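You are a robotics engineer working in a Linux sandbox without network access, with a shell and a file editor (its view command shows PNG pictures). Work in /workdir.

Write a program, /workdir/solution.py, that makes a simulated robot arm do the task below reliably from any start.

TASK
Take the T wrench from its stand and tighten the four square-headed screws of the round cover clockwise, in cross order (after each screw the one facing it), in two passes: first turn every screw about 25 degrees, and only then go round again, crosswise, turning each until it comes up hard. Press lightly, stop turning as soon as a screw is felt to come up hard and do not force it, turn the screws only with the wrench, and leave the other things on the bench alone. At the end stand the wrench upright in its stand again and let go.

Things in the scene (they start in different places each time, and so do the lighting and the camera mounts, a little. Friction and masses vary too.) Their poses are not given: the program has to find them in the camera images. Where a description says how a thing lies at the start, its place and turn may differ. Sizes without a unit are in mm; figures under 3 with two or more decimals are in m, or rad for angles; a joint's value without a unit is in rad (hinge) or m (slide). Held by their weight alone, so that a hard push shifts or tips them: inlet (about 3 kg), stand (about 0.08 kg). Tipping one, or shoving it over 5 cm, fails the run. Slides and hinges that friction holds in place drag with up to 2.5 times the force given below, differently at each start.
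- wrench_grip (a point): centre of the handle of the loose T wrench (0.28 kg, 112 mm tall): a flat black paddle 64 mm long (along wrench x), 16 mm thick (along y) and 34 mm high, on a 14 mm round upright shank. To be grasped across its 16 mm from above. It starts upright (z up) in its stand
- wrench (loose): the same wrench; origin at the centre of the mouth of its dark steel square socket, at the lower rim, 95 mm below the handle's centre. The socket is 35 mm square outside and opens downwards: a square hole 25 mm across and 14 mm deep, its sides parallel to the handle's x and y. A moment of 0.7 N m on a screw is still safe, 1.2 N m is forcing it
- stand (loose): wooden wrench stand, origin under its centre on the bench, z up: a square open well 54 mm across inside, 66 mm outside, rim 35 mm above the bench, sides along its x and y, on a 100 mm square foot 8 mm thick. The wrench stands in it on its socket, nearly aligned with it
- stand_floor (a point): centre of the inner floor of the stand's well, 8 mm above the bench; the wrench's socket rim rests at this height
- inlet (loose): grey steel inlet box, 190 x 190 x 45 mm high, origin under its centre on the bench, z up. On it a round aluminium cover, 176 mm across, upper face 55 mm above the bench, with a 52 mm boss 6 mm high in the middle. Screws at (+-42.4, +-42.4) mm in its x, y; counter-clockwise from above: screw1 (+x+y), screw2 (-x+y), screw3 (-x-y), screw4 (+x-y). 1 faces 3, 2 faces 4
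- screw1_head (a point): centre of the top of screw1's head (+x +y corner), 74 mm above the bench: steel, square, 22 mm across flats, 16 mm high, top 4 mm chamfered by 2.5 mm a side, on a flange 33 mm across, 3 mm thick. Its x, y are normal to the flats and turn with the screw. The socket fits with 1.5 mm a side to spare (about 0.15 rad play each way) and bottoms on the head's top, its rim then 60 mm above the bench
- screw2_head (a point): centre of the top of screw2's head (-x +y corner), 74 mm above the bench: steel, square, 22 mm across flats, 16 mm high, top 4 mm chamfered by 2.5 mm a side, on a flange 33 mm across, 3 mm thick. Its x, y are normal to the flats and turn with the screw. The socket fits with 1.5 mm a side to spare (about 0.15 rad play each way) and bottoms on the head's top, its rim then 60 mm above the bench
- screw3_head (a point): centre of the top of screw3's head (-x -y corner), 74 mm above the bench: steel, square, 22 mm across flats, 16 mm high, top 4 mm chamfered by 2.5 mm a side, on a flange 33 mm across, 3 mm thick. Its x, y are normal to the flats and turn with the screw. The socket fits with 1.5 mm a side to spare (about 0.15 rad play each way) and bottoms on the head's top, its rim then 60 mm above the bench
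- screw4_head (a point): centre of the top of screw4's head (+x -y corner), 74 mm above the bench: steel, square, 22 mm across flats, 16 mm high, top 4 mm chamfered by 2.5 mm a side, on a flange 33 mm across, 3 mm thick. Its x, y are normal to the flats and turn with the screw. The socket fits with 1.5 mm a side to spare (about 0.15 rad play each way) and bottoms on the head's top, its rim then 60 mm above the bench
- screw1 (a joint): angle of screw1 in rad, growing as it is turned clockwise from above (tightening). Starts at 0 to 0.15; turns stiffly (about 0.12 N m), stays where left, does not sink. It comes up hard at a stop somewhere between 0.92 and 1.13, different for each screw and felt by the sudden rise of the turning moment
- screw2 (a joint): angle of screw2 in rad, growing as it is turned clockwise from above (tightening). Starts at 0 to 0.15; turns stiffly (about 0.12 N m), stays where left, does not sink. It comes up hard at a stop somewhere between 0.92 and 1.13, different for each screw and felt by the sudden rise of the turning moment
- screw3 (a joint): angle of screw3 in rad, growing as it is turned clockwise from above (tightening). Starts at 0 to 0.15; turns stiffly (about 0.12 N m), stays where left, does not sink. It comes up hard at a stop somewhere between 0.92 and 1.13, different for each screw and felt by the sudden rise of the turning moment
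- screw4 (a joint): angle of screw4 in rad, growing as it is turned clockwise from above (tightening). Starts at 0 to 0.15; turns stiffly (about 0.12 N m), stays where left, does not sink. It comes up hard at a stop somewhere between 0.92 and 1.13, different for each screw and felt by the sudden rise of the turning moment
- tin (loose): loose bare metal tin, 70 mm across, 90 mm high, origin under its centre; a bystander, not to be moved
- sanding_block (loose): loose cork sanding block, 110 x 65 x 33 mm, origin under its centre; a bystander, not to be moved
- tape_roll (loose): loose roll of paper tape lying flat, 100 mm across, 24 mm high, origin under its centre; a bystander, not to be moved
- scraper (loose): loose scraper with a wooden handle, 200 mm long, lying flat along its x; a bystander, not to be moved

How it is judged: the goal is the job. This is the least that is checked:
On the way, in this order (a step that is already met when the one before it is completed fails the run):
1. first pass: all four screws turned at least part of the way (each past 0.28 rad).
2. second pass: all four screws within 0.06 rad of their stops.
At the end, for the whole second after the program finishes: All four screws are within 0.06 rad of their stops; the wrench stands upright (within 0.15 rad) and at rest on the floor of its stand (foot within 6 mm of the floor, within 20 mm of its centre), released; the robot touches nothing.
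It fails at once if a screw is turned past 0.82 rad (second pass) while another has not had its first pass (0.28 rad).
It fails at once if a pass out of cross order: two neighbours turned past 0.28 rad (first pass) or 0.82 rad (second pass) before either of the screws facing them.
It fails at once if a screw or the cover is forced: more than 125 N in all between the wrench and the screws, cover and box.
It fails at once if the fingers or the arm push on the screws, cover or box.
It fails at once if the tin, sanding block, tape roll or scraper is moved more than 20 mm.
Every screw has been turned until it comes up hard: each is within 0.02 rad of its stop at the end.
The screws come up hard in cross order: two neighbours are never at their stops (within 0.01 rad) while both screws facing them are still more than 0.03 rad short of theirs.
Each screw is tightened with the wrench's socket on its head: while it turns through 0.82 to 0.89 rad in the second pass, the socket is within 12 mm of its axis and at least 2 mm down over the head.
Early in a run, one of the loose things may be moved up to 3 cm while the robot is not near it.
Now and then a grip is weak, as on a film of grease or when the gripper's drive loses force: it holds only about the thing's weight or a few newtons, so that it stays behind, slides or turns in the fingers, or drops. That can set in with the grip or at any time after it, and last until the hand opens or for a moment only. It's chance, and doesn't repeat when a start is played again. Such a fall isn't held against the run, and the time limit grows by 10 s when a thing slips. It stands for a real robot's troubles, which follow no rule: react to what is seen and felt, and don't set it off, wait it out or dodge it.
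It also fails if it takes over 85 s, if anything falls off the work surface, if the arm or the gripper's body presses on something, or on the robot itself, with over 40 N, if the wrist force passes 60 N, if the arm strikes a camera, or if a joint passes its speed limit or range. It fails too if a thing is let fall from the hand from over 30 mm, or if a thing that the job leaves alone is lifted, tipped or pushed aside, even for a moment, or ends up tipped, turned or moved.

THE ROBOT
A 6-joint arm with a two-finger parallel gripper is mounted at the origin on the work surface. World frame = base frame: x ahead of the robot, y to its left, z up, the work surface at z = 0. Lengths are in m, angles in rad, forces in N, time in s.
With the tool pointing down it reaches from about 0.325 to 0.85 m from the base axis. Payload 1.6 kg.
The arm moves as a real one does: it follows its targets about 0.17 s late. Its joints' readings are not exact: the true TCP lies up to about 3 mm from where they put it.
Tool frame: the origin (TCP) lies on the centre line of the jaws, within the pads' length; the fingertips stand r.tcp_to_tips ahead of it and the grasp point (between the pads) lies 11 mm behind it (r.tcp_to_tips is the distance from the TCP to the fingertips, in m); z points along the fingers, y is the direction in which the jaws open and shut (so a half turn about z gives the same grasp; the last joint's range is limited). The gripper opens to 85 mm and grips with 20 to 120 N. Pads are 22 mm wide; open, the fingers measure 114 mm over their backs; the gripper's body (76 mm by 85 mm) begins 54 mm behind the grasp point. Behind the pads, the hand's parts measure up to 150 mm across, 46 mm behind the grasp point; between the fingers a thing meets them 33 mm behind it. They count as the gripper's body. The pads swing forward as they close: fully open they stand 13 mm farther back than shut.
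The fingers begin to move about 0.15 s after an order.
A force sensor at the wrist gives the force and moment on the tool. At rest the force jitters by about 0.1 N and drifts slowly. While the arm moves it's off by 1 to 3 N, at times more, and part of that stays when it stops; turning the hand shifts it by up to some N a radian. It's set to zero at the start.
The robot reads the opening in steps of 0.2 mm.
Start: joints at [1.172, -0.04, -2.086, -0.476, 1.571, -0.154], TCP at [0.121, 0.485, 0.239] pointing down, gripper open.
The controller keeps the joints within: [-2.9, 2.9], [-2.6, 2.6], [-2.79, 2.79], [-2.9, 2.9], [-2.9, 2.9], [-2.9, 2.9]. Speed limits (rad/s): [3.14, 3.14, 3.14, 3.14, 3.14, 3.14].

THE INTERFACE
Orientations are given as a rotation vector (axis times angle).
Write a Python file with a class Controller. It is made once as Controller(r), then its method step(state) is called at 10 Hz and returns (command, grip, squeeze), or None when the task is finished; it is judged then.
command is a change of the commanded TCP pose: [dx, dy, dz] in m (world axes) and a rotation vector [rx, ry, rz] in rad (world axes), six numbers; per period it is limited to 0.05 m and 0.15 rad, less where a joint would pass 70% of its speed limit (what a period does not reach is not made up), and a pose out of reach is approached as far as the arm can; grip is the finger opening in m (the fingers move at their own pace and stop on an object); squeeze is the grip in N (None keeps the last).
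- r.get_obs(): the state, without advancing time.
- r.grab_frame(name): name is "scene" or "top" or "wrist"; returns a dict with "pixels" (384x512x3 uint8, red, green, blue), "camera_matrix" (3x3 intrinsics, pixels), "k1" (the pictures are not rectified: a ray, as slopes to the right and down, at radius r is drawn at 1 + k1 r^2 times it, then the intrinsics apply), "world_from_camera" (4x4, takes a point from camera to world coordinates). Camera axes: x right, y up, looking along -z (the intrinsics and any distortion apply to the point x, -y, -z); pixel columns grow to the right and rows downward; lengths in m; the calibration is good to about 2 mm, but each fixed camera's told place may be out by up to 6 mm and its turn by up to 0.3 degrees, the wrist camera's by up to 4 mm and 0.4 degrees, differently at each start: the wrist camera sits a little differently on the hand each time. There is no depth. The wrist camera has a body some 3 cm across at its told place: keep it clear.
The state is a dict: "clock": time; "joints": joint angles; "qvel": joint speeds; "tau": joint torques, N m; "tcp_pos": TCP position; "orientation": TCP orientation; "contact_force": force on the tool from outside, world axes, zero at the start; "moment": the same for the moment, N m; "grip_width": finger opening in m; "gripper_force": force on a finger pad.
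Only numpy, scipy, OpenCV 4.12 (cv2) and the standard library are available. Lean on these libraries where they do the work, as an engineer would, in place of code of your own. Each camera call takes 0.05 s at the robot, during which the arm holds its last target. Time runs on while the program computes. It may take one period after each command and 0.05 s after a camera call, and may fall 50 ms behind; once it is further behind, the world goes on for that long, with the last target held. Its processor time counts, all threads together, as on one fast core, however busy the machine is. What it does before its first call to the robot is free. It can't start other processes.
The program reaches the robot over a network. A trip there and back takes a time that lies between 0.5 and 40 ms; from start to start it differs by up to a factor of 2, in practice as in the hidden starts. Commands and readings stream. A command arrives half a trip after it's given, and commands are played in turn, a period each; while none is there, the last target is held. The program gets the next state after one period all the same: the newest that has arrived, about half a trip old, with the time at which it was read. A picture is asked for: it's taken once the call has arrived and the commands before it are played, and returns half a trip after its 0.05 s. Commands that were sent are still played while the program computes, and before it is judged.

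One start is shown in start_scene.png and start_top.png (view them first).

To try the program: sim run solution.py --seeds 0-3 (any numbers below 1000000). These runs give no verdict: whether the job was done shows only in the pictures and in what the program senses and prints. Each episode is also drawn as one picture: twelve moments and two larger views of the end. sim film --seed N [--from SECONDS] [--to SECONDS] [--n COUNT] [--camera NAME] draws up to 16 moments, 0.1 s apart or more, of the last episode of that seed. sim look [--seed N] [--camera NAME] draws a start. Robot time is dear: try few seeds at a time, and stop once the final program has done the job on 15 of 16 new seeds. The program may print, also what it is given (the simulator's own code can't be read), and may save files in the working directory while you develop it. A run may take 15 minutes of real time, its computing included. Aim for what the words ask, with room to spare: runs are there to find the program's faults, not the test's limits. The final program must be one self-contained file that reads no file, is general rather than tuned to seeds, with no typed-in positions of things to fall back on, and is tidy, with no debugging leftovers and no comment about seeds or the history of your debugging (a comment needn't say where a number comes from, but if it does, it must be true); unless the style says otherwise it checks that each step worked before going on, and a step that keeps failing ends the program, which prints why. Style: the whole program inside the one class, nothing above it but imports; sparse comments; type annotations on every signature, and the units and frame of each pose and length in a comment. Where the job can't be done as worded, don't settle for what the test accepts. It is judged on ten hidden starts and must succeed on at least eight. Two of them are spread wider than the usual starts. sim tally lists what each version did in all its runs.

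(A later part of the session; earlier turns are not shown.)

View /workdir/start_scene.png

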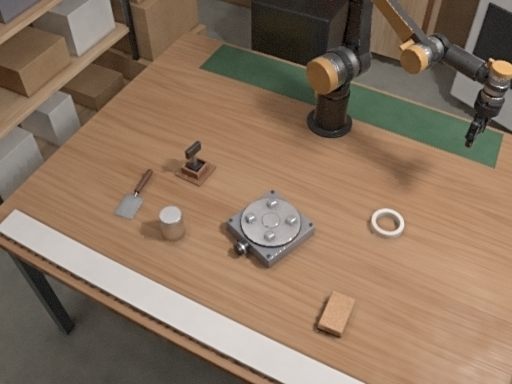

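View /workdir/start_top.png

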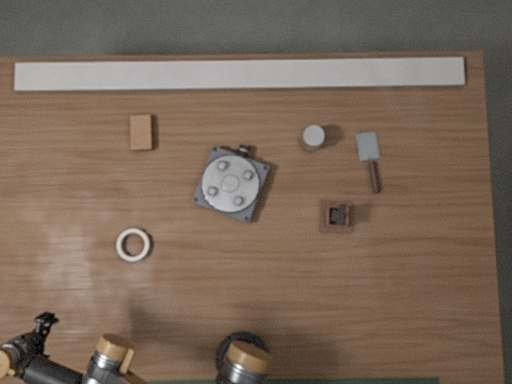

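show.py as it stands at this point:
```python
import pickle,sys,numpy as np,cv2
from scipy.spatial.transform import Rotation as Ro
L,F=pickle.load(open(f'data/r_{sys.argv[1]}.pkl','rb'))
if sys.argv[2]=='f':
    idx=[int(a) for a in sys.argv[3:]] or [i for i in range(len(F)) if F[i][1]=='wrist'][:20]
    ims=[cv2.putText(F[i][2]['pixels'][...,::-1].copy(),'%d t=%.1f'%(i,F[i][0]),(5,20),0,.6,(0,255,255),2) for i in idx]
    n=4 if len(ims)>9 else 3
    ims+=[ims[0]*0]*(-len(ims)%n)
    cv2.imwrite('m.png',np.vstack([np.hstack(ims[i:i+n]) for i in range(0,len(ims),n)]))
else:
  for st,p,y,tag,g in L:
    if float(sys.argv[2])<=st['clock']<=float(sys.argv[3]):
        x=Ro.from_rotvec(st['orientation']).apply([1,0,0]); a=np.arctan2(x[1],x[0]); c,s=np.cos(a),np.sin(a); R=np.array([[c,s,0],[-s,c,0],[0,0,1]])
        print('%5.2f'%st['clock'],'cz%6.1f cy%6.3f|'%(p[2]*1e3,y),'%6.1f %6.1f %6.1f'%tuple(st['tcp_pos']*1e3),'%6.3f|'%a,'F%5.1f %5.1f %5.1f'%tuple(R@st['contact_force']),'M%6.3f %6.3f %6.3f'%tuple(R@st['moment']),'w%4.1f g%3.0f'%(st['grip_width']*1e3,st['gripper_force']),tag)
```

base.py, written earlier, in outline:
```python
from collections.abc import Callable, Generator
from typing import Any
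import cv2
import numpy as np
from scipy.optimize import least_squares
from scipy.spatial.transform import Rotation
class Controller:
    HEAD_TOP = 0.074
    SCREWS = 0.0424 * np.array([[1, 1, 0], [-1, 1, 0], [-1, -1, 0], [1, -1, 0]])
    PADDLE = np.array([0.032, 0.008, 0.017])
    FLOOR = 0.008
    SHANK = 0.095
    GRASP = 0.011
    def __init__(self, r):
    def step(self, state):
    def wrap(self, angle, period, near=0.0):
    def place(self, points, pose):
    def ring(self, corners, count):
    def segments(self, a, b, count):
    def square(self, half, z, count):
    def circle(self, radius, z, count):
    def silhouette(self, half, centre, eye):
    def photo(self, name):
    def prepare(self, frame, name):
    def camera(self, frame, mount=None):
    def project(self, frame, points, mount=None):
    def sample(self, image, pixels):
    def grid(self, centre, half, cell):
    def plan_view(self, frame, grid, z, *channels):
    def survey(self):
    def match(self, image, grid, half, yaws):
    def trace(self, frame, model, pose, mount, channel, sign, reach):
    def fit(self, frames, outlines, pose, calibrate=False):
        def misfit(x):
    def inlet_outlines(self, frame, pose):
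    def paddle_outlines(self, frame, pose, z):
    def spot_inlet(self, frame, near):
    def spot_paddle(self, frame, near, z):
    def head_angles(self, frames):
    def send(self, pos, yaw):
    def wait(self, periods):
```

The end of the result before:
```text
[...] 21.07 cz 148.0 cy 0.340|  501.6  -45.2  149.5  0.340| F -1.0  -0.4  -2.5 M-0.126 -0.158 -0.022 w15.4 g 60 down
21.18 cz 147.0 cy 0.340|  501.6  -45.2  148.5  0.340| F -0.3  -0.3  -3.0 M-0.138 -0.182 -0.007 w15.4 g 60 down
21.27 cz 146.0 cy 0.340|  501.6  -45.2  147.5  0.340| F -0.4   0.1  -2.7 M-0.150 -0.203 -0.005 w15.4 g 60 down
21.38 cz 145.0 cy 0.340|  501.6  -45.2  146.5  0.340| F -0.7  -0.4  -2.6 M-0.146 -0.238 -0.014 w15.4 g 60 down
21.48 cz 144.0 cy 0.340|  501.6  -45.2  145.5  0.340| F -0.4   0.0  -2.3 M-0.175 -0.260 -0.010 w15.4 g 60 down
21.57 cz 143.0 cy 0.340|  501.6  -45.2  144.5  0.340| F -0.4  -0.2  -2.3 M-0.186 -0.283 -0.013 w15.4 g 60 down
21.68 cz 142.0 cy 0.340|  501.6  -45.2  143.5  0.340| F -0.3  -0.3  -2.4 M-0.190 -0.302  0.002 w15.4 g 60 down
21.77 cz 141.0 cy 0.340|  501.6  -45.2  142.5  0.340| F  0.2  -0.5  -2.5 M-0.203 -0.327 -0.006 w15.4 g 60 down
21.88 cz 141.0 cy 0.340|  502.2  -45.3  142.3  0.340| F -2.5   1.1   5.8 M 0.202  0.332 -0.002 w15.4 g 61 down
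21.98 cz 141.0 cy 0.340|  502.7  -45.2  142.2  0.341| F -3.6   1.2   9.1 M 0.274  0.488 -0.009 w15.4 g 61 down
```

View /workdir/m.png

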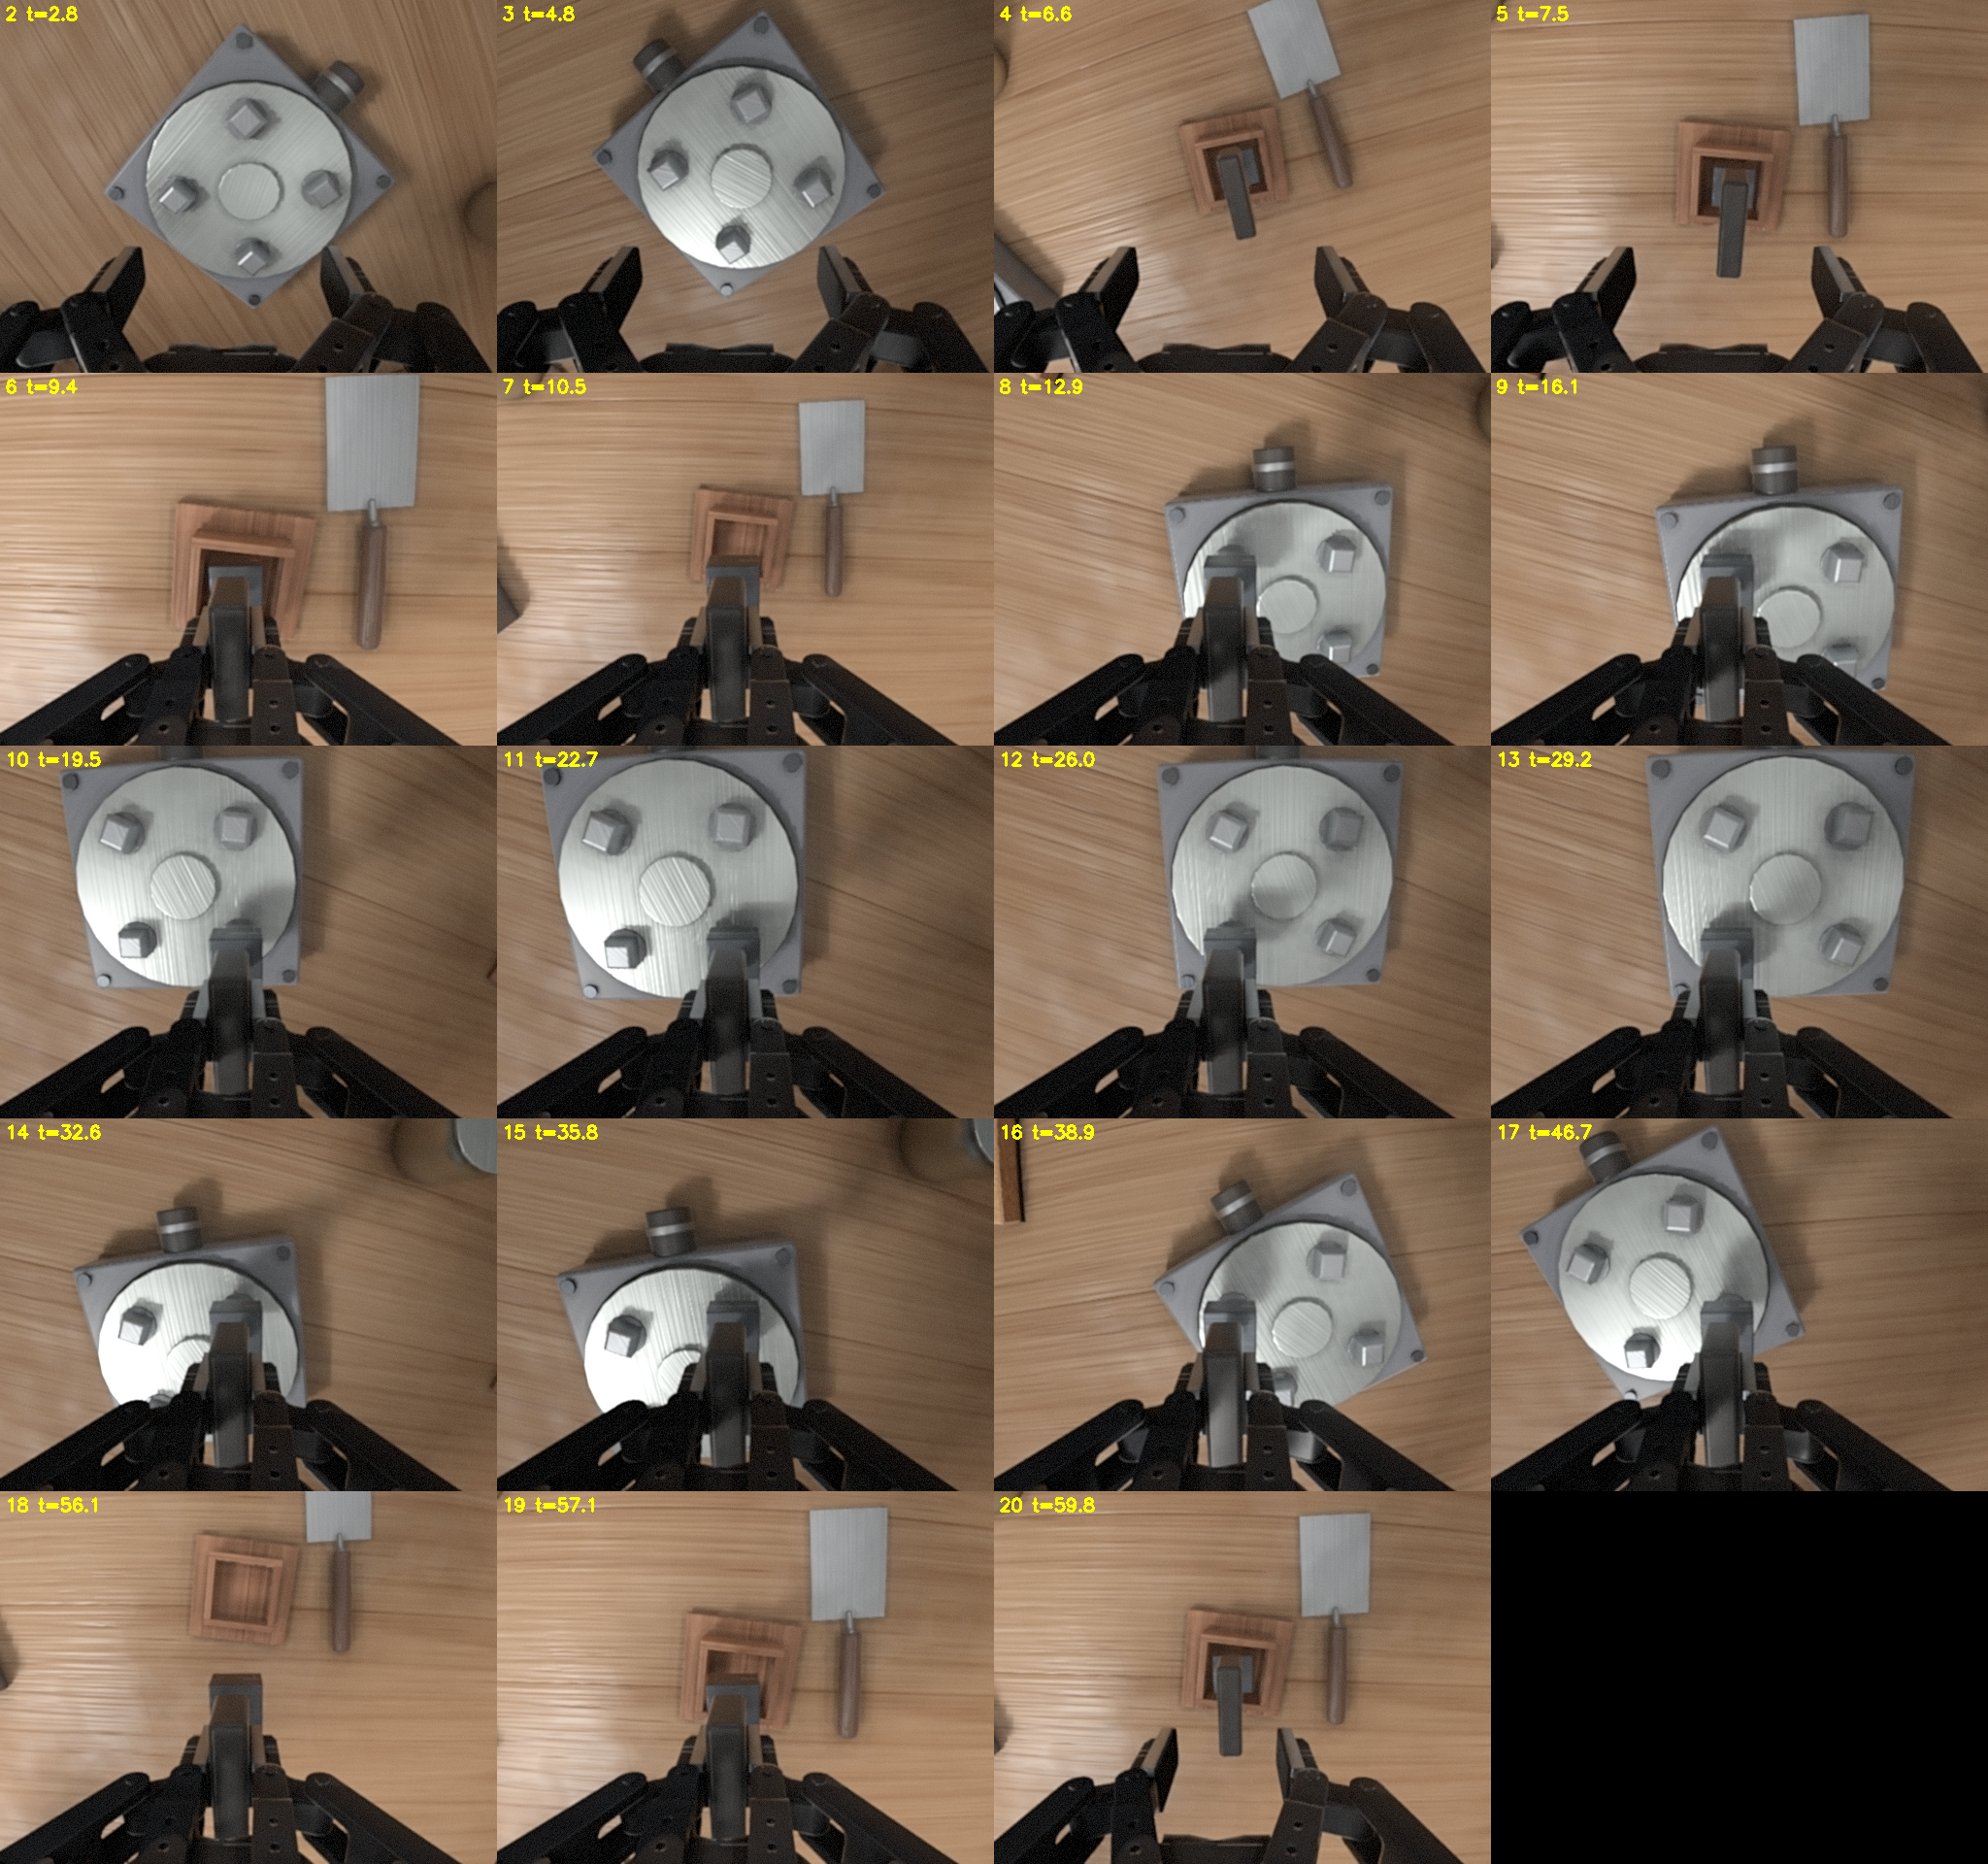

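```bash
cd /workdir; python3 show.py 8f73 22 25.2;echo; python3 show.py 8f73 39.5 53.5; python3 show.py 8f73 57 59
```

```bash
cd /workdir; cat > t3.py <<'E'
import pickle,numpy as np,cv2
from base import *
L,F=pickle.load(open('data/r_8f73.pkl','rb'))
ims=[cv2.resize(cv2.convertScaleAbs(F[i][2]['pixels'][110:330,170:330,::-1],alpha=1.6),None,fx=3,fy=3,interpolation=cv2.INTER_CUBIC) for i in (4,5,20,6,7,10,18,16)]
cv2.imwrite('m.png',np.vstack([np.hstack(ims[:4]),np.hstack(ims[4:])]))
E
python3 t3.py
```

View /workdir/m.png

```text
22.07 cz 141.0 cy 0.340|  503.1  -45.1  142.2  0.342| F -3.3   1.4  10.7 M 0.276  0.551 -0.009 w15.4 g 62 down
22.18 cz 143.0 cy 0.340|  503.1  -45.1  142.2  0.342| F -3.5   1.5  10.9 M 0.295  0.573 -0.002 w15.4 g 62 up
22.27 cz 145.0 cy 0.340|  503.2  -45.1  142.2  0.342| F -3.3   1.2  11.2 M 0.281  0.571 -0.003 w15.4 g 62 up
22.38 cz 145.0 cy 0.340|  502.9  -45.2  142.3  0.341| F -0.1  -0.8   7.7 M-0.216 -0.335  0.010 w15.4 g 61 up
22.48 cz 145.0 cy 0.340|  501.9  -45.1  142.3  0.340| F -0.0  -0.1   4.4 M-0.139 -0.223  0.005 w15.4 g 61 up
22.57 cz 145.0 cy 0.340|  501.4  -45.2  142.4  0.339| F  2.2  -1.4  -0.0 M-0.598 -0.894 -0.007 w15.4 g 60 up
22.68 cz 145.0 cy 0.282|  501.1  -45.1  142.4  0.338| F  2.5  -1.9  -2.0 M-0.656 -1.008 -0.010 w15.4 g 60 turn
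22.83 cz 145.0 cy 0.224|  500.9  -45.1  142.6  0.336| F  2.6  -1.6  -3.6 M-0.500 -1.004  0.023 w15.4 g 60 turn
22.93 cz 145.0 cy 0.166|  501.2  -45.2  143.1  0.303| F  3.3  -1.6  -3.0 M-0.581 -1.106  0.088 w15.4 g 60 turn
23.03 cz 145.0 cy 0.108|  501.2  -45.3  143.2  0.255| F  2.3  -1.4  -3.1 M-0.554 -1.003  0.080 w15.4 g 60 turn
23.13 cz 145.0 cy 0.050|  501.2  -45.5  143.2  0.200| F  2.0  -1.6  -3.5 M-0.504 -1.026  0.072 w15.4 g 60 turn
23.23 cz 145.0 cy-0.008|  501.1  -45.6  143.2  0.144| F  2.1  -1.3  -2.6 M-0.390 -0.943  0.142 w15.4 g 60 turn
23.33 cz 145.0 cy-0.066|  501.1  -45.7  143.2  0.086| F  0.8  -0.6  -2.1 M-0.291 -0.829  0.181 w15.4 g 60 turn
23.43 cz 145.0 cy-0.124|  501.0  -45.8  143.2  0.028| F  1.9  -0.3  -2.7 M-0.280 -0.948  0.188 w15.4 g 60 turn
23.53 cz 145.0 cy-0.182|  501.0  -46.0  143.2 -0.030| F  2.1  -0.7  -3.1 M-0.231 -1.029  0.188 w15.4 g 60 turn
23.63 cz 145.0 cy-0.240|  501.0  -46.0  143.2 -0.088| F  0.8  -1.0  -2.6 M-0.214 -0.824  0.179 w15.4 g 60 turn
23.73 cz 145.0 cy-0.240|  501.0  -46.1  143.2 -0.146| F  0.8  -1.3  -3.0 M-0.325 -0.869  0.181 w15.4 g 60 turn
23.83 cz 145.0 cy-0.240|  500.9  -46.2  143.2 -0.197| F  1.8  -1.9  -2.6 M-0.388 -0.928  0.167 w15.4 g 60 turn
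23.93 cz 145.0 cy-0.240|  500.9  -46.3  143.2 -0.224| F  1.4  -1.7  -3.0 M-0.435 -0.918  0.176 w15.4 g 60 turn
24.03 cz 145.0 cy-0.165|  500.9  -46.2  143.2 -0.234| F  0.6  -1.9  -3.0 M-0.525 -0.698  0.168 w15.4 g 60 back
24.13 cz 145.0 cy-0.090|  500.9  -46.1  143.2 -0.232| F -0.2  -3.1  -3.2 M-0.796 -0.631  0.077 w15.4 g 60 back
24.23 cz 145.0 cy-0.090|  500.9  -45.9  143.2 -0.191| F -1.3  -2.1  -2.4 M-0.591 -0.286  0.033 w15.4 g 60 back
24.33 cz 145.0 cy-0.090|  500.8  -45.6  143.1 -0.138| F -2.0  -1.2  -2.8 M-0.196  0.027  0.003 w15.4 g 60 back
24.43 cz 145.0 cy-0.090|  500.8  -45.4  143.1 -0.108| F -2.3  -0.0  -2.9 M-0.011 -0.000 -0.014 w15.4 g 60 back
24.53 cz 148.6 cy-0.090|  500.8  -45.4  143.1 -0.097| F -2.0   0.3  -3.0 M-0.000  0.007  0.002 w15.4 g 60 out
24.63 cz 156.5 cy-0.090|  500.9  -45.4  143.5 -0.093| F -1.9   0.2  -3.3 M-0.007 -0.004 -0.002 w15.4 g 60 out
24.73 cz 164.4 cy-0.090|  501.0  -45.5  146.0 -0.092| F -1.8   0.4  -3.5 M-0.008  0.002 -0.024 w15.4 g 60 out
24.83 cz 168.0 cy-0.090|  501.3  -45.5  151.7 -0.091| F -2.0   0.2  -3.4 M-0.002  0.000 -0.012 w15.4 g 60 out
24.93 cz 168.0 cy-0.060|  501.7  -45.6  158.8 -0.091| F -1.7   0.4  -2.8 M-0.009 -0.012 -0.018 w15.4 g 60 go
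25.03 cz 168.0 cy 0.016|  501.6  -45.2  164.0 -0.088| F -1.4  -0.4  -2.6 M-0.046 -0.037 -0.005 w15.4 g 60 go
25.13 cz 168.0 cy 0.115|  500.8  -41.3  166.9 -0.066| F -0.8  -0.4  -2.2 M-0.105 -0.076 -0.001 w15.4 g 60 go

39.59 cz 157.5 cy-0.160|  551.0   63.9  160.5 -0.160| F -2.0   0.5  -2.7 M-0.006 -0.001 -0.004 w15.4 g 60 down
39.69 cz 156.0 cy-0.160|  551.0   63.9  158.8 -0.160| F -2.0  -0.2  -2.8 M 0.007 -0.007 -0.008 w15.4 g 60 down
39.79 cz 154.5 cy-0.160|  551.0   63.9  157.3 -0.160| F -2.0   0.4  -3.0 M-0.015  0.004 -0.012 w15.4 g 60 down
39.89 cz 153.0 cy-0.160|  551.0   63.9  155.7 -0.160| F -2.7   0.1  -2.7 M-0.009 -0.004 -0.021 w15.4 g 60 down
39.99 cz 151.5 cy-0.160|  551.0   63.9  154.2 -0.160| F -2.2  -0.1  -2.7 M 0.002  0.002 -0.011 w15.4 g 60 down
40.09 cz 150.0 cy-0.160|  551.0   63.9  152.7 -0.160| F -2.3  -0.3  -3.0 M-0.008  0.002 -0.015 w15.4 g 60 down
40.19 cz 148.5 cy-0.160|  551.0   63.9  151.2 -0.160| F -2.1   0.1  -2.6 M-0.004 -0.015 -0.007 w15.4 g 60 down
40.29 cz 147.0 cy-0.160|  551.0   63.9  149.7 -0.160| F -2.5   0.1  -2.8 M 0.015  0.008 -0.000 w15.4 g 60 down
40.39 cz 147.0 cy-0.160|  551.0   63.9  148.2 -0.160| F -2.2   0.3  -2.3 M 0.000 -0.009 -0.014 w15.4 g 60 down
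40.49 cz 147.0 cy-0.160|  551.0   63.9  146.8 -0.160| F -2.1   0.1  -3.0 M-0.007 -0.002 -0.010 w15.4 g 60 down
40.59 cz 147.0 cy-0.160|  551.0   63.9  146.1 -0.160| F -2.1   0.1  -2.8 M 0.002 -0.007 -0.003 w15.4 g 60 down
40.69 cz 147.0 cy-0.200|  551.0   63.9  145.9 -0.160| F -2.1   0.1  -2.6 M 0.004 -0.009 -0.008 w15.4 g 60 turn
40.79 cz 147.0 cy-0.240|  551.0   63.9  145.9 -0.165| F -1.8   0.5  -2.8 M-0.012 -0.010 -0.008 w15.4 g 60 turn
40.89 cz 147.0 cy-0.280|  551.0   63.6  145.8 -0.187| F -2.1   0.5  -2.9 M-0.024 -0.001  0.006 w15.4 g 60 turn
40.99 cz 147.0 cy-0.320|  551.0   63.3  145.8 -0.220| F -2.1   0.0  -2.4 M-0.007 -0.004 -0.023 w15.4 g 60 turn
41.09 cz 147.0 cy-0.360|  551.0   63.0  145.8 -0.258| F -2.0  -0.1  -2.7 M-0.121 -0.019 -0.012 w15.4 g 60 turn
41.19 cz 147.0 cy-0.400|  550.9   62.5  145.7 -0.298| F -3.4  -0.5  -2.7 M-0.100  0.357  0.033 w15.4 g 60 turn
41.29 cz 147.0 cy-0.440|  550.9   62.5  145.6 -0.337| F -2.9  -0.8  -2.3 M-0.307  0.266  0.243 w15.4 g 60 turn
41.39 cz 147.0 cy-0.480|  550.9   62.4  145.6 -0.377| F -4.1  -1.6  -1.9 M-0.344  0.360  0.224 w15.4 g 60 turn
41.49 cz 147.0 cy-0.520|  550.9   62.3  145.6 -0.418| F -4.2  -1.6  -1.5 M-0.421  0.443  0.241 w15.4 g 60 turn
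41.59 cz 147.0 cy-0.560|  550.9   62.2  145.6 -0.458| F -4.3  -2.5  -1.5 M-0.489  0.516  0.226 w15.4 g 60 turn
41.69 cz 147.0 cy-0.600|  550.9   62.1  145.6 -0.498| F -5.4  -2.6  -1.1 M-0.595  0.597  0.225 w15.4 g 60 turn
41.79 cz 147.0 cy-0.610|  550.9   62.0  145.6 -0.538| F -5.2  -3.3   0.0 M-0.683  0.653  0.232 w15.4 g 60 turn
41.89 cz 147.0 cy-0.620|  550.9   61.9  145.6 -0.575| F -5.4  -3.6  -0.1 M-0.783  0.735  0.228 w15.4 g 60 turn
41.99 cz 147.0 cy-0.630|  550.9   61.9  145.6 -0.599| F -5.6  -3.7   0.0 M-0.965  0.716  0.235 w15.4 g 60 turn
42.09 cz 147.0 cy-0.640|  550.8   62.0  145.6 -0.614| F -4.6  -5.5   0.2 M-1.290  0.547  0.221 w15.4 g 60 turn
42.19 cz 147.0 cy-0.650|  550.8   62.1  145.6 -0.625| F -3.1  -5.0  -0.5 M-1.115  0.165  0.227 w15.4 g 60 turn
42.29 cz 147.0 cy-0.660|  550.8   62.2  145.6 -0.636| F -2.7  -6.3  -0.3 M-1.442  0.062  0.230 w15.4 g 60 turn
42.39 cz 147.0 cy-0.670|  550.8   62.2  145.6 -0.646| F -2.9  -6.3  -0.3 M-1.519  0.056  0.242 w15.4 g 60 turn
42.49 cz 147.0 cy-0.680|  550.8   62.2  145.6 -0.656| F -2.8  -6.5  -0.7 M-1.559  0.056  0.228 w15.4 g 60 turn
42.59 cz 147.0 cy-0.690|  550.8   62.2  145.6 -0.666| F -3.1  -6.6  -0.3 M-1.619  0.058  0.242 w15.4 g 60 turn
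42.69 cz 147.0 cy-0.700|  550.8   62.2  145.6 -0.676| F -2.4  -5.8  -1.1 M-1.359 -0.080  0.238 w15.4 g 60 turn
42.79 cz 147.0 cy-0.710|  550.8   62.2  145.6 -0.686| F -1.7  -6.3  -1.5 M-1.343 -0.176  0.220 w15.4 g 60 turn
42.89 cz 147.0 cy-0.720|  550.8   62.2  145.6 -0.696| F -2.3  -6.5  -1.2 M-1.450 -0.183  0.220 w15.4 g 60 turn
42.99 cz 147.0 cy-0.730|  550.8   62.2  145.6 -0.706| F -1.9  -6.8  -0.8 M-1.531 -0.182  0.230 w15.4 g 60 turn
43.09 cz 147.0 cy-0.740|  550.8   62.2  145.6 -0.716| F -2.0  -6.7  -0.7 M-1.575 -0.196  0.234 w15.4 g 60 turn
43.19 cz 147.0 cy-0.750|  550.8   62.2  145.6 -0.726| F -2.1  -6.7  -0.7 M-1.626 -0.210  0.242 w15.4 g 60 turn
43.29 cz 147.0 cy-0.760|  550.8   62.2  145.6 -0.736| F -2.2  -7.0  -0.7 M-1.692 -0.211  0.230 w15.4 g 60 turn
43.39 cz 147.0 cy-0.770|  550.9   62.2  145.6 -0.746| F -0.9  -5.8  -1.3 M-1.293 -0.349  0.231 w15.4 g 60 turn
43.49 cz 147.0 cy-0.780|  550.8   62.2  145.6 -0.756| F -1.1  -5.8  -1.1 M-1.382 -0.359  0.247 w15.4 g 60 turn
43.59 cz 147.0 cy-0.790|  550.8   62.2  145.6 -0.766| F -1.2  -6.4  -1.1 M-1.474 -0.354  0.231 w15.4 g 60 turn
43.69 cz 147.0 cy-0.800|  550.8   62.2  145.6 -0.776| F -0.8  -6.9  -1.2 M-1.535 -0.351  0.230 w15.4 g 60 turn
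43.79 cz 147.0 cy-0.810|  550.8   62.2  145.6 -0.786| F -0.8  -6.4  -1.0 M-1.578 -0.366  0.223 w15.4 g 60 turn
43.89 cz 147.0 cy-0.820|  550.8   62.2  145.6 -0.796| F -0.6  -7.2  -0.4 M-1.649 -0.373  0.224 w15.4 g 60 turn
43.99 cz 147.0 cy-0.830|  550.8   62.2  145.6 -0.806| F -1.1  -6.3  -0.8 M-1.421 -0.436  0.221 w15.4 g 60 turn
44.09 cz 147.0 cy-0.840|  550.9   62.2  145.6 -0.816| F -0.8  -5.9  -1.2 M-1.277 -0.476  0.227 w15.4 g 60 turn
44.19 cz 147.0 cy-0.850|  550.8   62.2  145.6 -0.826| F -0.7  -6.1  -1.1 M-1.350 -0.483  0.275 w15.4 g 60 turn
44.29 cz 147.0 cy-0.850|  550.9   62.2  145.6 -0.836| F -0.9  -5.1  -2.9 M-1.110 -0.529  0.336 w15.4 g 60 stop
44.39 cz 147.0 cy-0.850|  550.9   62.5  145.6 -0.844| F  0.6  -4.6  -3.1 M-0.942 -0.911  0.377 w15.4 g 60 stop
44.49 cz 147.0 cy-0.850|  550.9   62.7  145.6 -0.849| F  1.3  -3.7  -3.4 M-0.769 -1.073  0.369 w15.4 g 60 stop
44.59 cz 147.0 cy-0.850|  550.9   62.8  145.6 -0.850| F  1.7  -3.9  -3.3 M-0.811 -1.102  0.373 w15.4 g 60 stop
44.69 cz 147.0 cy-0.850|  550.9   62.8  145.6 -0.851| F  1.6  -3.9  -3.6 M-0.827 -1.101  0.390 w15.4 g 60 stop
44.79 cz 147.0 cy-0.765|  550.9   62.8  145.6 -0.851| F  1.7  -4.2  -3.7 M-0.827 -1.097  0.395 w15.4 g 60 back
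44.89 cz 147.0 cy-0.680|  550.9   62.8  145.6 -0.844| F  2.0  -4.1  -3.4 M-0.844 -1.095  0.217 w15.4 g 60 back
44.99 cz 147.0 cy-0.680|  550.9   62.9  145.6 -0.797| F  1.1  -4.3  -3.0 M-0.760 -0.955  0.023 w15.4 g 60 back
45.09 cz 147.0 cy-0.680|  551.0   63.3  145.7 -0.736| F -0.2  -2.7  -2.8 M-0.424 -0.705  0.010 w15.4 g 60 back
45.19 cz 147.0 cy-0.680|  551.0   63.7  145.7 -0.702| F -0.6  -1.7  -2.7 M-0.301 -0.624  0.006 w15.4 g 60 back
45.29 cz 150.3 cy-0.680|  550.9   63.8  145.7 -0.689| F -0.3  -1.3  -2.4 M-0.271 -0.611  0.012 w15.4 g 60 out
45.39 cz 157.5 cy-0.680|  550.9   63.9  145.7 -0.683| F -0.0  -1.2  -2.6 M-0.257 -0.613  0.013 w15.4 g 60 out
45.49 cz 164.7 cy-0.680|  550.7   63.9  146.7 -0.682| F  2.0  -0.7  -4.1 M 0.027 -1.233  0.030 w15.4 g 60 out
45.59 cz 168.0 cy-0.680|  550.7   64.0  152.0 -0.681| F  0.6  -0.9  -3.2 M 0.018 -0.751 -0.002 w15.4 g 60 out
45.69 cz 168.0 cy-0.648|  550.5   65.2  158.2 -0.680| F -2.6  -1.0  -2.9 M 0.007  0.008 -0.027 w15.4 g 60 go
45.79 cz 168.0 cy-0.563|  550.4   66.0  163.4 -0.673| F -2.3  -0.4  -2.7 M 0.028 -0.022 -0.025 w15.4 g 60 go
45.89 cz 168.0 cy-0.448|  549.7   62.2  166.9 -0.649| F -2.7  -0.0  -2.6 M 0.110 -0.022 -0.031 w15.4 g 60 go
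45.99 cz 168.0 cy-0.322|  544.9   51.2  167.6 -0.590| F -1.8  -0.1  -2.0 M 0.099  0.014 -0.020 w15.4 g 60 go
46.09 cz 168.0 cy-0.207|  537.1   33.9  167.5 -0.498| F -3.2   1.4  -2.5 M 0.054  0.003 -0.015 w15.4 g 60 go
46.19 cz 168.0 cy-0.123|  528.0   12.8  167.7 -0.387| F -2.4  -0.1  -3.7 M-0.013 -0.001 -0.022 w15.4 g 60 go
46.29 cz 168.0 cy-0.090|  518.6   -8.8  167.7 -0.277| F -2.5  -0.2  -2.6 M-0.015  0.005 -0.007 w15.4 g 60 go
46.39 cz 168.0 cy-0.090|  510.6  -27.7  167.7 -0.186| F -3.2   0.4  -3.7 M-0.086  0.030 -0.005 w15.4 g 60 go
46.49 cz 168.0 cy-0.090|  505.5  -38.4  167.7 -0.129| F -3.1  -0.5  -1.9 M-0.097  0.033 -0.011 w15.4 g 60 go
46.59 cz 168.0 cy-0.090|  503.4  -42.8  167.7 -0.104| F -2.7  -0.3  -2.7 M-0.045  0.003 -0.019 w15.4 g 60 go
46.69 cz 166.5 cy-0.090|  502.4  -44.3  167.4 -0.094| F -1.8   0.3  -2.8 M-0.011  0.010 -0.001 w15.4 g 60 down
46.85 cz 165.0 cy-0.090|  501.8  -45.0  167.0 -0.090| F -1.9   0.2  -2.8 M-0.004 -0.007  0.002 w15.4 g 60 down
46.95 cz 163.5 cy-0.090|  501.8  -45.2  167.0 -0.090| F -2.1   0.4  -2.7 M-0.006  0.015 -0.002 w15.4 g 60 down
47.05 cz 162.0 cy-0.090|  501.8  -45.3  165.8 -0.090| F -2.0   0.1  -2.8 M-0.001 -0.003 -0.008 w15.4 g 60 down
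47.15 cz 160.5 cy-0.090|  501.6  -45.3  163.9 -0.090| F -2.1   0.2  -3.0 M-0.002 -0.001 -0.009 w15.4 g 60 down
47.25 cz 159.0 cy-0.090|  501.6  -45.4  162.1 -0.090| F -2.2   0.4  -2.7 M 0.003 -0.008 -0.009 w15.4 g 60 down
47.35 cz 157.5 cy-0.090|  501.5  -45.4  160.4 -0.090| F -2.3  -0.2  -2.4 M-0.002  0.006 -0.018 w15.4 g 60 down
47.45 cz 156.0 cy-0.090|  501.5  -45.4  158.8 -0.090| F -2.3  -0.1  -2.3 M-0.008 -0.006  0.003 w15.4 g 60 down
47.55 cz 154.5 cy-0.090|  501.5  -45.4  157.2 -0.090| F -1.7  -0.1  -2.5 M 0.004 -0.009 -0.007 w15.4 g 60 down
47.65 cz 153.0 cy-0.090|  501.5  -45.4  155.7 -0.090| F -1.9   0.0  -2.5 M 0.003  0.002 -0.006 w15.4 g 60 down
47.75 cz 151.5 cy-0.090|  501.5  -45.3  154.2 -0.090| F -1.7   0.2  -2.4 M 0.002 -0.001 -0.007 w15.4 g 60 down
47.85 cz 150.0 cy-0.090|  501.5  -45.3  152.7 -0.090| F -1.9   0.2  -2.3 M-0.007 -0.007 -0.004 w15.4 g 60 down
47.95 cz 148.5 cy-0.090|  501.5  -45.3  151.2 -0.090| F -1.8   0.4  -2.7 M-0.013 -0.007  0.002 w15.4 g 60 down
48.05 cz 147.0 cy-0.090|  501.5  -45.3  149.7 -0.090| F -1.6  -0.1  -2.1 M-0.008 -0.018 -0.006 w15.4 g 60 down
48.15 cz 147.0 cy-0.090|  501.5  -45.3  148.2 -0.090| F -1.7  -0.1  -2.5 M 0.003 -0.011 -0.004 w15.4 g 60 down
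48.25 cz 147.0 cy-0.090|  501.5  -45.3  146.8 -0.090| F -2.0   0.0  -2.7 M 0.002 -0.003 -0.011 w15.4 g 60 down
48.35 cz 147.0 cy-0.090|  501.5  -45.3  146.1 -0.090| F -1.8   0.1  -2.7 M 0.006 -0.012 -0.014 w15.4 g 60 down
48.45 cz 147.0 cy-0.130|  501.5  -45.3  145.9 -0.090| F -1.9   0.0  -2.5 M-0.008 -0.000 -0.005 w15.4 g 60 turn
48.55 cz 147.0 cy-0.170|  501.5  -45.3  145.9 -0.093| F -2.0  -0.0  -2.7 M 0.003  0.003 -0.007 w15.4 g 60 turn
48.65 cz 147.0 cy-0.210|  501.5  -45.3  145.8 -0.116| F -2.4   0.0  -2.8 M-0.010 -0.004  0.003 w15.4 g 60 turn
48.75 cz 147.0 cy-0.250|  501.5  -45.3  145.8 -0.150| F -2.3  -0.0  -2.6 M-0.023  0.173 -0.001 w15.4 g 60 turn
48.85 cz 147.0 cy-0.290|  501.3  -45.3  145.6 -0.187| F -3.7  -0.4  -2.2 M-0.074  0.407  0.010 w15.4 g 60 turn
48.95 cz 147.0 cy-0.330|  501.2  -45.1  145.5 -0.226| F -4.9  -0.8  -2.3 M-0.186  0.636  0.029 w15.4 g 60 turn
49.05 cz 147.0 cy-0.370|  501.1  -45.2  145.4 -0.266| F -4.6  -1.0  -2.2 M-0.273  0.672  0.172 w15.4 g 60 turn
49.15 cz 147.0 cy-0.410|  501.1  -45.3  145.4 -0.306| F -4.7  -2.0  -1.9 M-0.404  0.682  0.171 w15.4 g 60 turn
49.25 cz 147.0 cy-0.450|  501.1  -45.4  145.4 -0.346| F -5.0  -2.3  -2.1 M-0.540  0.716  0.172 w15.4 g 60 turn
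49.35 cz 147.0 cy-0.490|  501.1  -45.5  145.4 -0.386| F -5.1  -3.0  -2.4 M-0.695  0.727  0.172 w15.4 g 60 turn
49.45 cz 147.0 cy-0.530|  501.1  -45.6  145.4 -0.426| F -5.3  -3.5  -2.1 M-0.793  0.740  0.179 w15.4 g 60 turn
49.55 cz 147.0 cy-0.570|  501.0  -45.6  145.4 -0.466| F -5.3  -3.5  -1.3 M-0.889  0.727  0.172 w15.4 g 60 turn
49.65 cz 147.0 cy-0.610|  501.0  -45.7  145.4 -0.506| F -5.8  -4.7  -1.6 M-0.994  0.730  0.168 w15.4 g 60 turn
49.75 cz 147.0 cy-0.620|  501.0  -45.8  145.4 -0.546| F -4.7  -5.2  -1.1 M-1.099  0.723  0.154 w15.4 g 60 turn
49.85 cz 147.0 cy-0.630|  501.0  -45.8  145.3 -0.583| F -5.1  -5.2  -0.9 M-1.203  0.738  0.171 w15.4 g 60 turn
49.95 cz 147.0 cy-0.640|  501.0  -45.9  145.3 -0.606| F -5.5  -5.5  -0.6 M-1.272  0.744  0.150 w15.4 g 60 turn
50.05 cz 147.0 cy-0.650|  500.9  -45.9  145.3 -0.621| F -5.5  -5.7  -0.6 M-1.325  0.745  0.157 w15.4 g 60 turn
50.15 cz 147.0 cy-0.660|  500.9  -45.9  145.3 -0.633| F -5.3  -5.7  -0.5 M-1.349  0.764  0.159 w15.4 g 60 turn
50.25 cz 147.0 cy-0.670|  500.9  -45.9  145.3 -0.644| F -5.2  -5.5  -0.3 M-1.373  0.741  0.156 w15.4 g 60 turn
50.35 cz 147.0 cy-0.680|  500.9  -46.0  145.3 -0.654| F -5.5  -6.0  -0.2 M-1.427  0.745  0.166 w15.4 g 60 turn
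50.45 cz 147.0 cy-0.690|  500.9  -46.0  145.3 -0.664| F -5.6  -6.1  -0.2 M-1.431  0.750  0.161 w15.4 g 60 turn
50.55 cz 147.0 cy-0.700|  500.9  -46.0  145.3 -0.674| F -5.0  -6.5   0.2 M-1.475  0.739  0.156 w15.4 g 60 turn
50.65 cz 147.0 cy-0.710|  500.9  -46.0  145.3 -0.684| F -5.2  -6.5   0.1 M-1.513  0.739  0.150 w15.4 g 60 turn
50.75 cz 147.0 cy-0.720|  500.9  -46.0  145.3 -0.694| F -5.1  -6.8  -0.1 M-1.563  0.746  0.160 w15.4 g 60 turn
50.85 cz 147.0 cy-0.730|  500.9  -46.0  145.3 -0.704| F -5.2  -6.4  -0.3 M-1.592  0.754  0.165 w15.4 g 60 turn
50.95 cz 147.0 cy-0.740|  500.9  -46.0  145.3 -0.714| F -5.2  -6.8  -0.2 M-1.628  0.752  0.164 w15.4 g 60 turn
51.05 cz 147.0 cy-0.750|  500.9  -46.1  145.3 -0.724| F -5.5  -6.7   0.3 M-1.644  0.721  0.167 w15.4 g 60 turn
51.15 cz 147.0 cy-0.760|  500.9  -46.1  145.3 -0.734| F -5.5  -7.3   0.0 M-1.667  0.726  0.173 w15.4 g 60 turn
51.25 cz 147.0 cy-0.770|  500.8  -46.1  145.3 -0.744| F -5.3  -7.4  -0.2 M-1.715  0.708  0.158 w15.4 g 60 turn
51.35 cz 147.0 cy-0.780|  500.8  -46.1  145.3 -0.754| F -5.3  -7.5   0.3 M-1.743  0.706  0.156 w15.4 g 60 turn
51.45 cz 147.0 cy-0.790|  500.8  -46.1  145.3 -0.764| F -5.4  -7.3   0.3 M-1.745  0.731  0.169 w15.4 g 60 turn
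51.55 cz 147.0 cy-0.800|  500.8  -46.1  145.3 -0.774| F -5.2  -7.6  -0.1 M-1.786  0.749  0.154 w15.4 g 60 turn
51.65 cz 147.0 cy-0.810|  500.8  -46.2  145.3 -0.784| F -5.6  -7.8   0.2 M-1.819  0.737  0.169 w15.4 g 60 turn
51.75 cz 147.0 cy-0.820|  500.8  -46.2  145.3 -0.794| F -5.3  -7.6   0.6 M-1.847  0.709  0.164 w15.4 g 60 turn
51.85 cz 147.0 cy-0.830|  500.8  -46.2  145.2 -0.804| F -5.0  -7.8   0.9 M-1.874  0.698  0.152 w15.4 g 60 turn
51.95 cz 147.0 cy-0.840|  500.8  -46.2  145.2 -0.814| F -5.5  -8.2   0.4 M-1.900  0.696  0.157 w15.4 g 60 turn
52.05 cz 147.0 cy-0.850|  500.8  -46.2  145.2 -0.824| F -5.4  -8.4   0.5 M-1.940  0.703  0.165 w15.4 g 60 turn
52.15 cz 147.0 cy-0.860|  500.8  -46.2  145.3 -0.834| F -4.5  -6.6  -0.6 M-1.540  0.502  0.160 w15.4 g 60 turn
52.25 cz 147.0 cy-0.870|  500.8  -46.2  145.3 -0.844| F -4.7  -7.2  -0.1 M-1.650  0.498  0.158 w15.4 g 60 turn
52.35 cz 147.0 cy-0.880|  500.8  -46.2  145.3 -0.854| F -4.4  -7.3  -0.2 M-1.742  0.501  0.165 w15.4 g 60 turn
52.45 cz 147.0 cy-0.890|  500.8  -46.2  145.2 -0.864| F -4.7  -7.6   0.0 M-1.814  0.492  0.161 w15.4 g 60 turn
52.55 cz 147.0 cy-0.900|  500.8  -46.2  145.2 -0.874| F -4.2  -7.7  -0.3 M-1.841  0.453  0.234 w15.4 g 60 turn
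52.65 cz 147.0 cy-0.910|  500.7  -46.2  145.2 -0.884| F -4.0  -8.2  -0.7 M-1.842  0.389  0.283 w15.4 g 60 turn
52.75 cz 147.0 cy-0.910|  500.7  -46.2  145.2 -0.894| F -4.1  -8.2  -1.0 M-1.866  0.341  0.349 w15.4 g 61 stop
52.85 cz 147.0 cy-0.910|  500.7  -46.2  145.2 -0.902| F -4.2  -8.0  -1.0 M-1.852  0.326  0.414 w15.4 g 61 stop
52.95 cz 147.0 cy-0.910|  500.7  -46.1  145.2 -0.907| F -3.9  -5.6  -2.5 M-1.218  0.295  0.399 w15.4 g 60 stop
53.05 cz 147.0 cy-0.910|  500.7  -46.1  145.2 -0.909| F -4.1  -5.9  -2.1 M-1.266  0.311  0.422 w15.4 g 60 stop
53.15 cz 147.0 cy-0.910|  500.7  -46.1  145.2 -0.910| F -3.9  -6.2  -2.1 M-1.365  0.267  0.430 w15.4 g 60 stop
53.25 cz 147.0 cy-0.825|  500.7  -46.1  145.2 -0.910| F -4.1  -6.1  -1.9 M-1.363  0.256  0.438 w15.4 g 60 back
53.35 cz 147.0 cy-0.740|  500.7  -46.1  145.2 -0.903| F -3.8  -5.7  -1.9 M-1.328  0.283  0.250 w15.4 g 60 back
53.45 cz 147.0 cy-0.740|  500.8  -46.0  145.2 -0.857| F -3.7  -5.3  -2.1 M-1.072  0.254  0.026 w15.4 g 60 back
57.00 cz 140.0 cy 0.021|  578.7 -379.9  139.9  0.023| F -1.8   0.0  -3.1 M-0.012 -0.033 -0.002 w15.4 g 60 out
57.10 cz 138.0 cy 0.021|  579.8 -380.5  139.3  0.022| F -2.0   0.6  -2.9 M-0.011 -0.017 -0.006 w15.4 g 60 out
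57.25 cz 132.7 cy 0.021|  580.1 -381.0  139.0  0.021| F -2.0   0.5  -2.8 M-0.002  0.001 -0.006 w15.4 g 60 out
57.35 cz 125.1 cy 0.021|  580.5 -381.4  138.0  0.021| F -1.8   0.7  -2.7 M 0.003  0.006 -0.003 w15.4 g 60 out
57.45 cz 116.5 cy 0.021|  581.2 -382.0  135.2  0.021| F -2.3  -0.2  -1.7 M-0.022 -0.015 -0.003 w15.4 g 60 out
57.55 cz 107.9 cy 0.021|  580.8 -381.8  128.5  0.021| F -1.9   0.6  -2.6 M 0.011 -0.002 -0.016 w15.4 g 60 out
57.65 cz 100.3 cy 0.021|  580.5 -381.5  120.2  0.021| F -2.0   0.2  -2.7 M 0.002 -0.001 -0.010 w15.4 g 60 out
57.75 cz  95.0 cy 0.021|  580.2 -381.3  111.7  0.021| F -1.9   0.6  -3.2 M-0.005  0.002 -0.010 w15.4 g 60 out
57.85 cz  93.0 cy 0.021|  580.1 -381.2  103.8  0.021| F -1.7   0.4  -2.6 M-0.001 -0.004 -0.000 w15.4 g 60 out
57.95 cz  93.0 cy 0.021|  580.0 -381.1   97.5  0.021| F -2.3   0.2  -3.2 M-0.005 -0.014 -0.002 w15.4 g 60 out
58.05 cz  93.0 cy 0.021|  580.0 -381.1   93.9  0.021| F -2.1   0.3  -3.0 M 0.002 -0.017  0.003 w15.4 g 60 out
58.15 cz  93.0 cy 0.021|  580.1 -381.2   92.6  0.021| F -2.0   0.0  -2.6 M-0.007 -0.015 -0.014 w15.4 g 60 out
58.25 cz  93.0 cy 0.021|  580.1 -381.2   92.2  0.021| F -1.8   0.3  -2.7 M-0.003 -0.011 -0.002 w15.4 g 60 out
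58.35 cz  93.0 cy 0.021|  580.1 -381.2   92.1  0.021| F -1.9   0.4  -2.7 M-0.002 -0.008 -0.009 w15.4 g 60 out
58.45 cz  93.0 cy 0.021|  580.3 -381.4   92.3  0.021| F -2.1  -0.0   1.0 M-0.015  0.001 -0.002 w21.3 g  0 out
58.55 cz  93.0 cy 0.021|  580.3 -381.3   92.2  0.021| F -2.1   0.4  -0.2 M-0.004  0.017 -0.004 w36.1 g  0 out
58.65 cz  93.0 cy 0.021|  580.3 -381.3   92.3  0.021| F -2.0  -0.1   0.5 M-0.003  0.009 -0.013 w49.5 g  0 out
58.75 cz  93.0 cy 0.021|  580.3 -381.3   92.2  0.021| F -1.9   0.3  -0.2 M 0.003  0.006 -0.006 w49.9 g  0 out
58.85 cz  98.7 cy 0.021|  580.3 -381.3   92.3  0.021| F -1.7  -0.0   0.3 M-0.001 -0.003 -0.003 w49.9 g  0 out
58.95 cz 113.0 cy 0.021|  580.2 -381.2   92.1  0.021| F -1.5   0.3   0.4 M-0.009  0.012  0.010 w49.9 g  0 out
```

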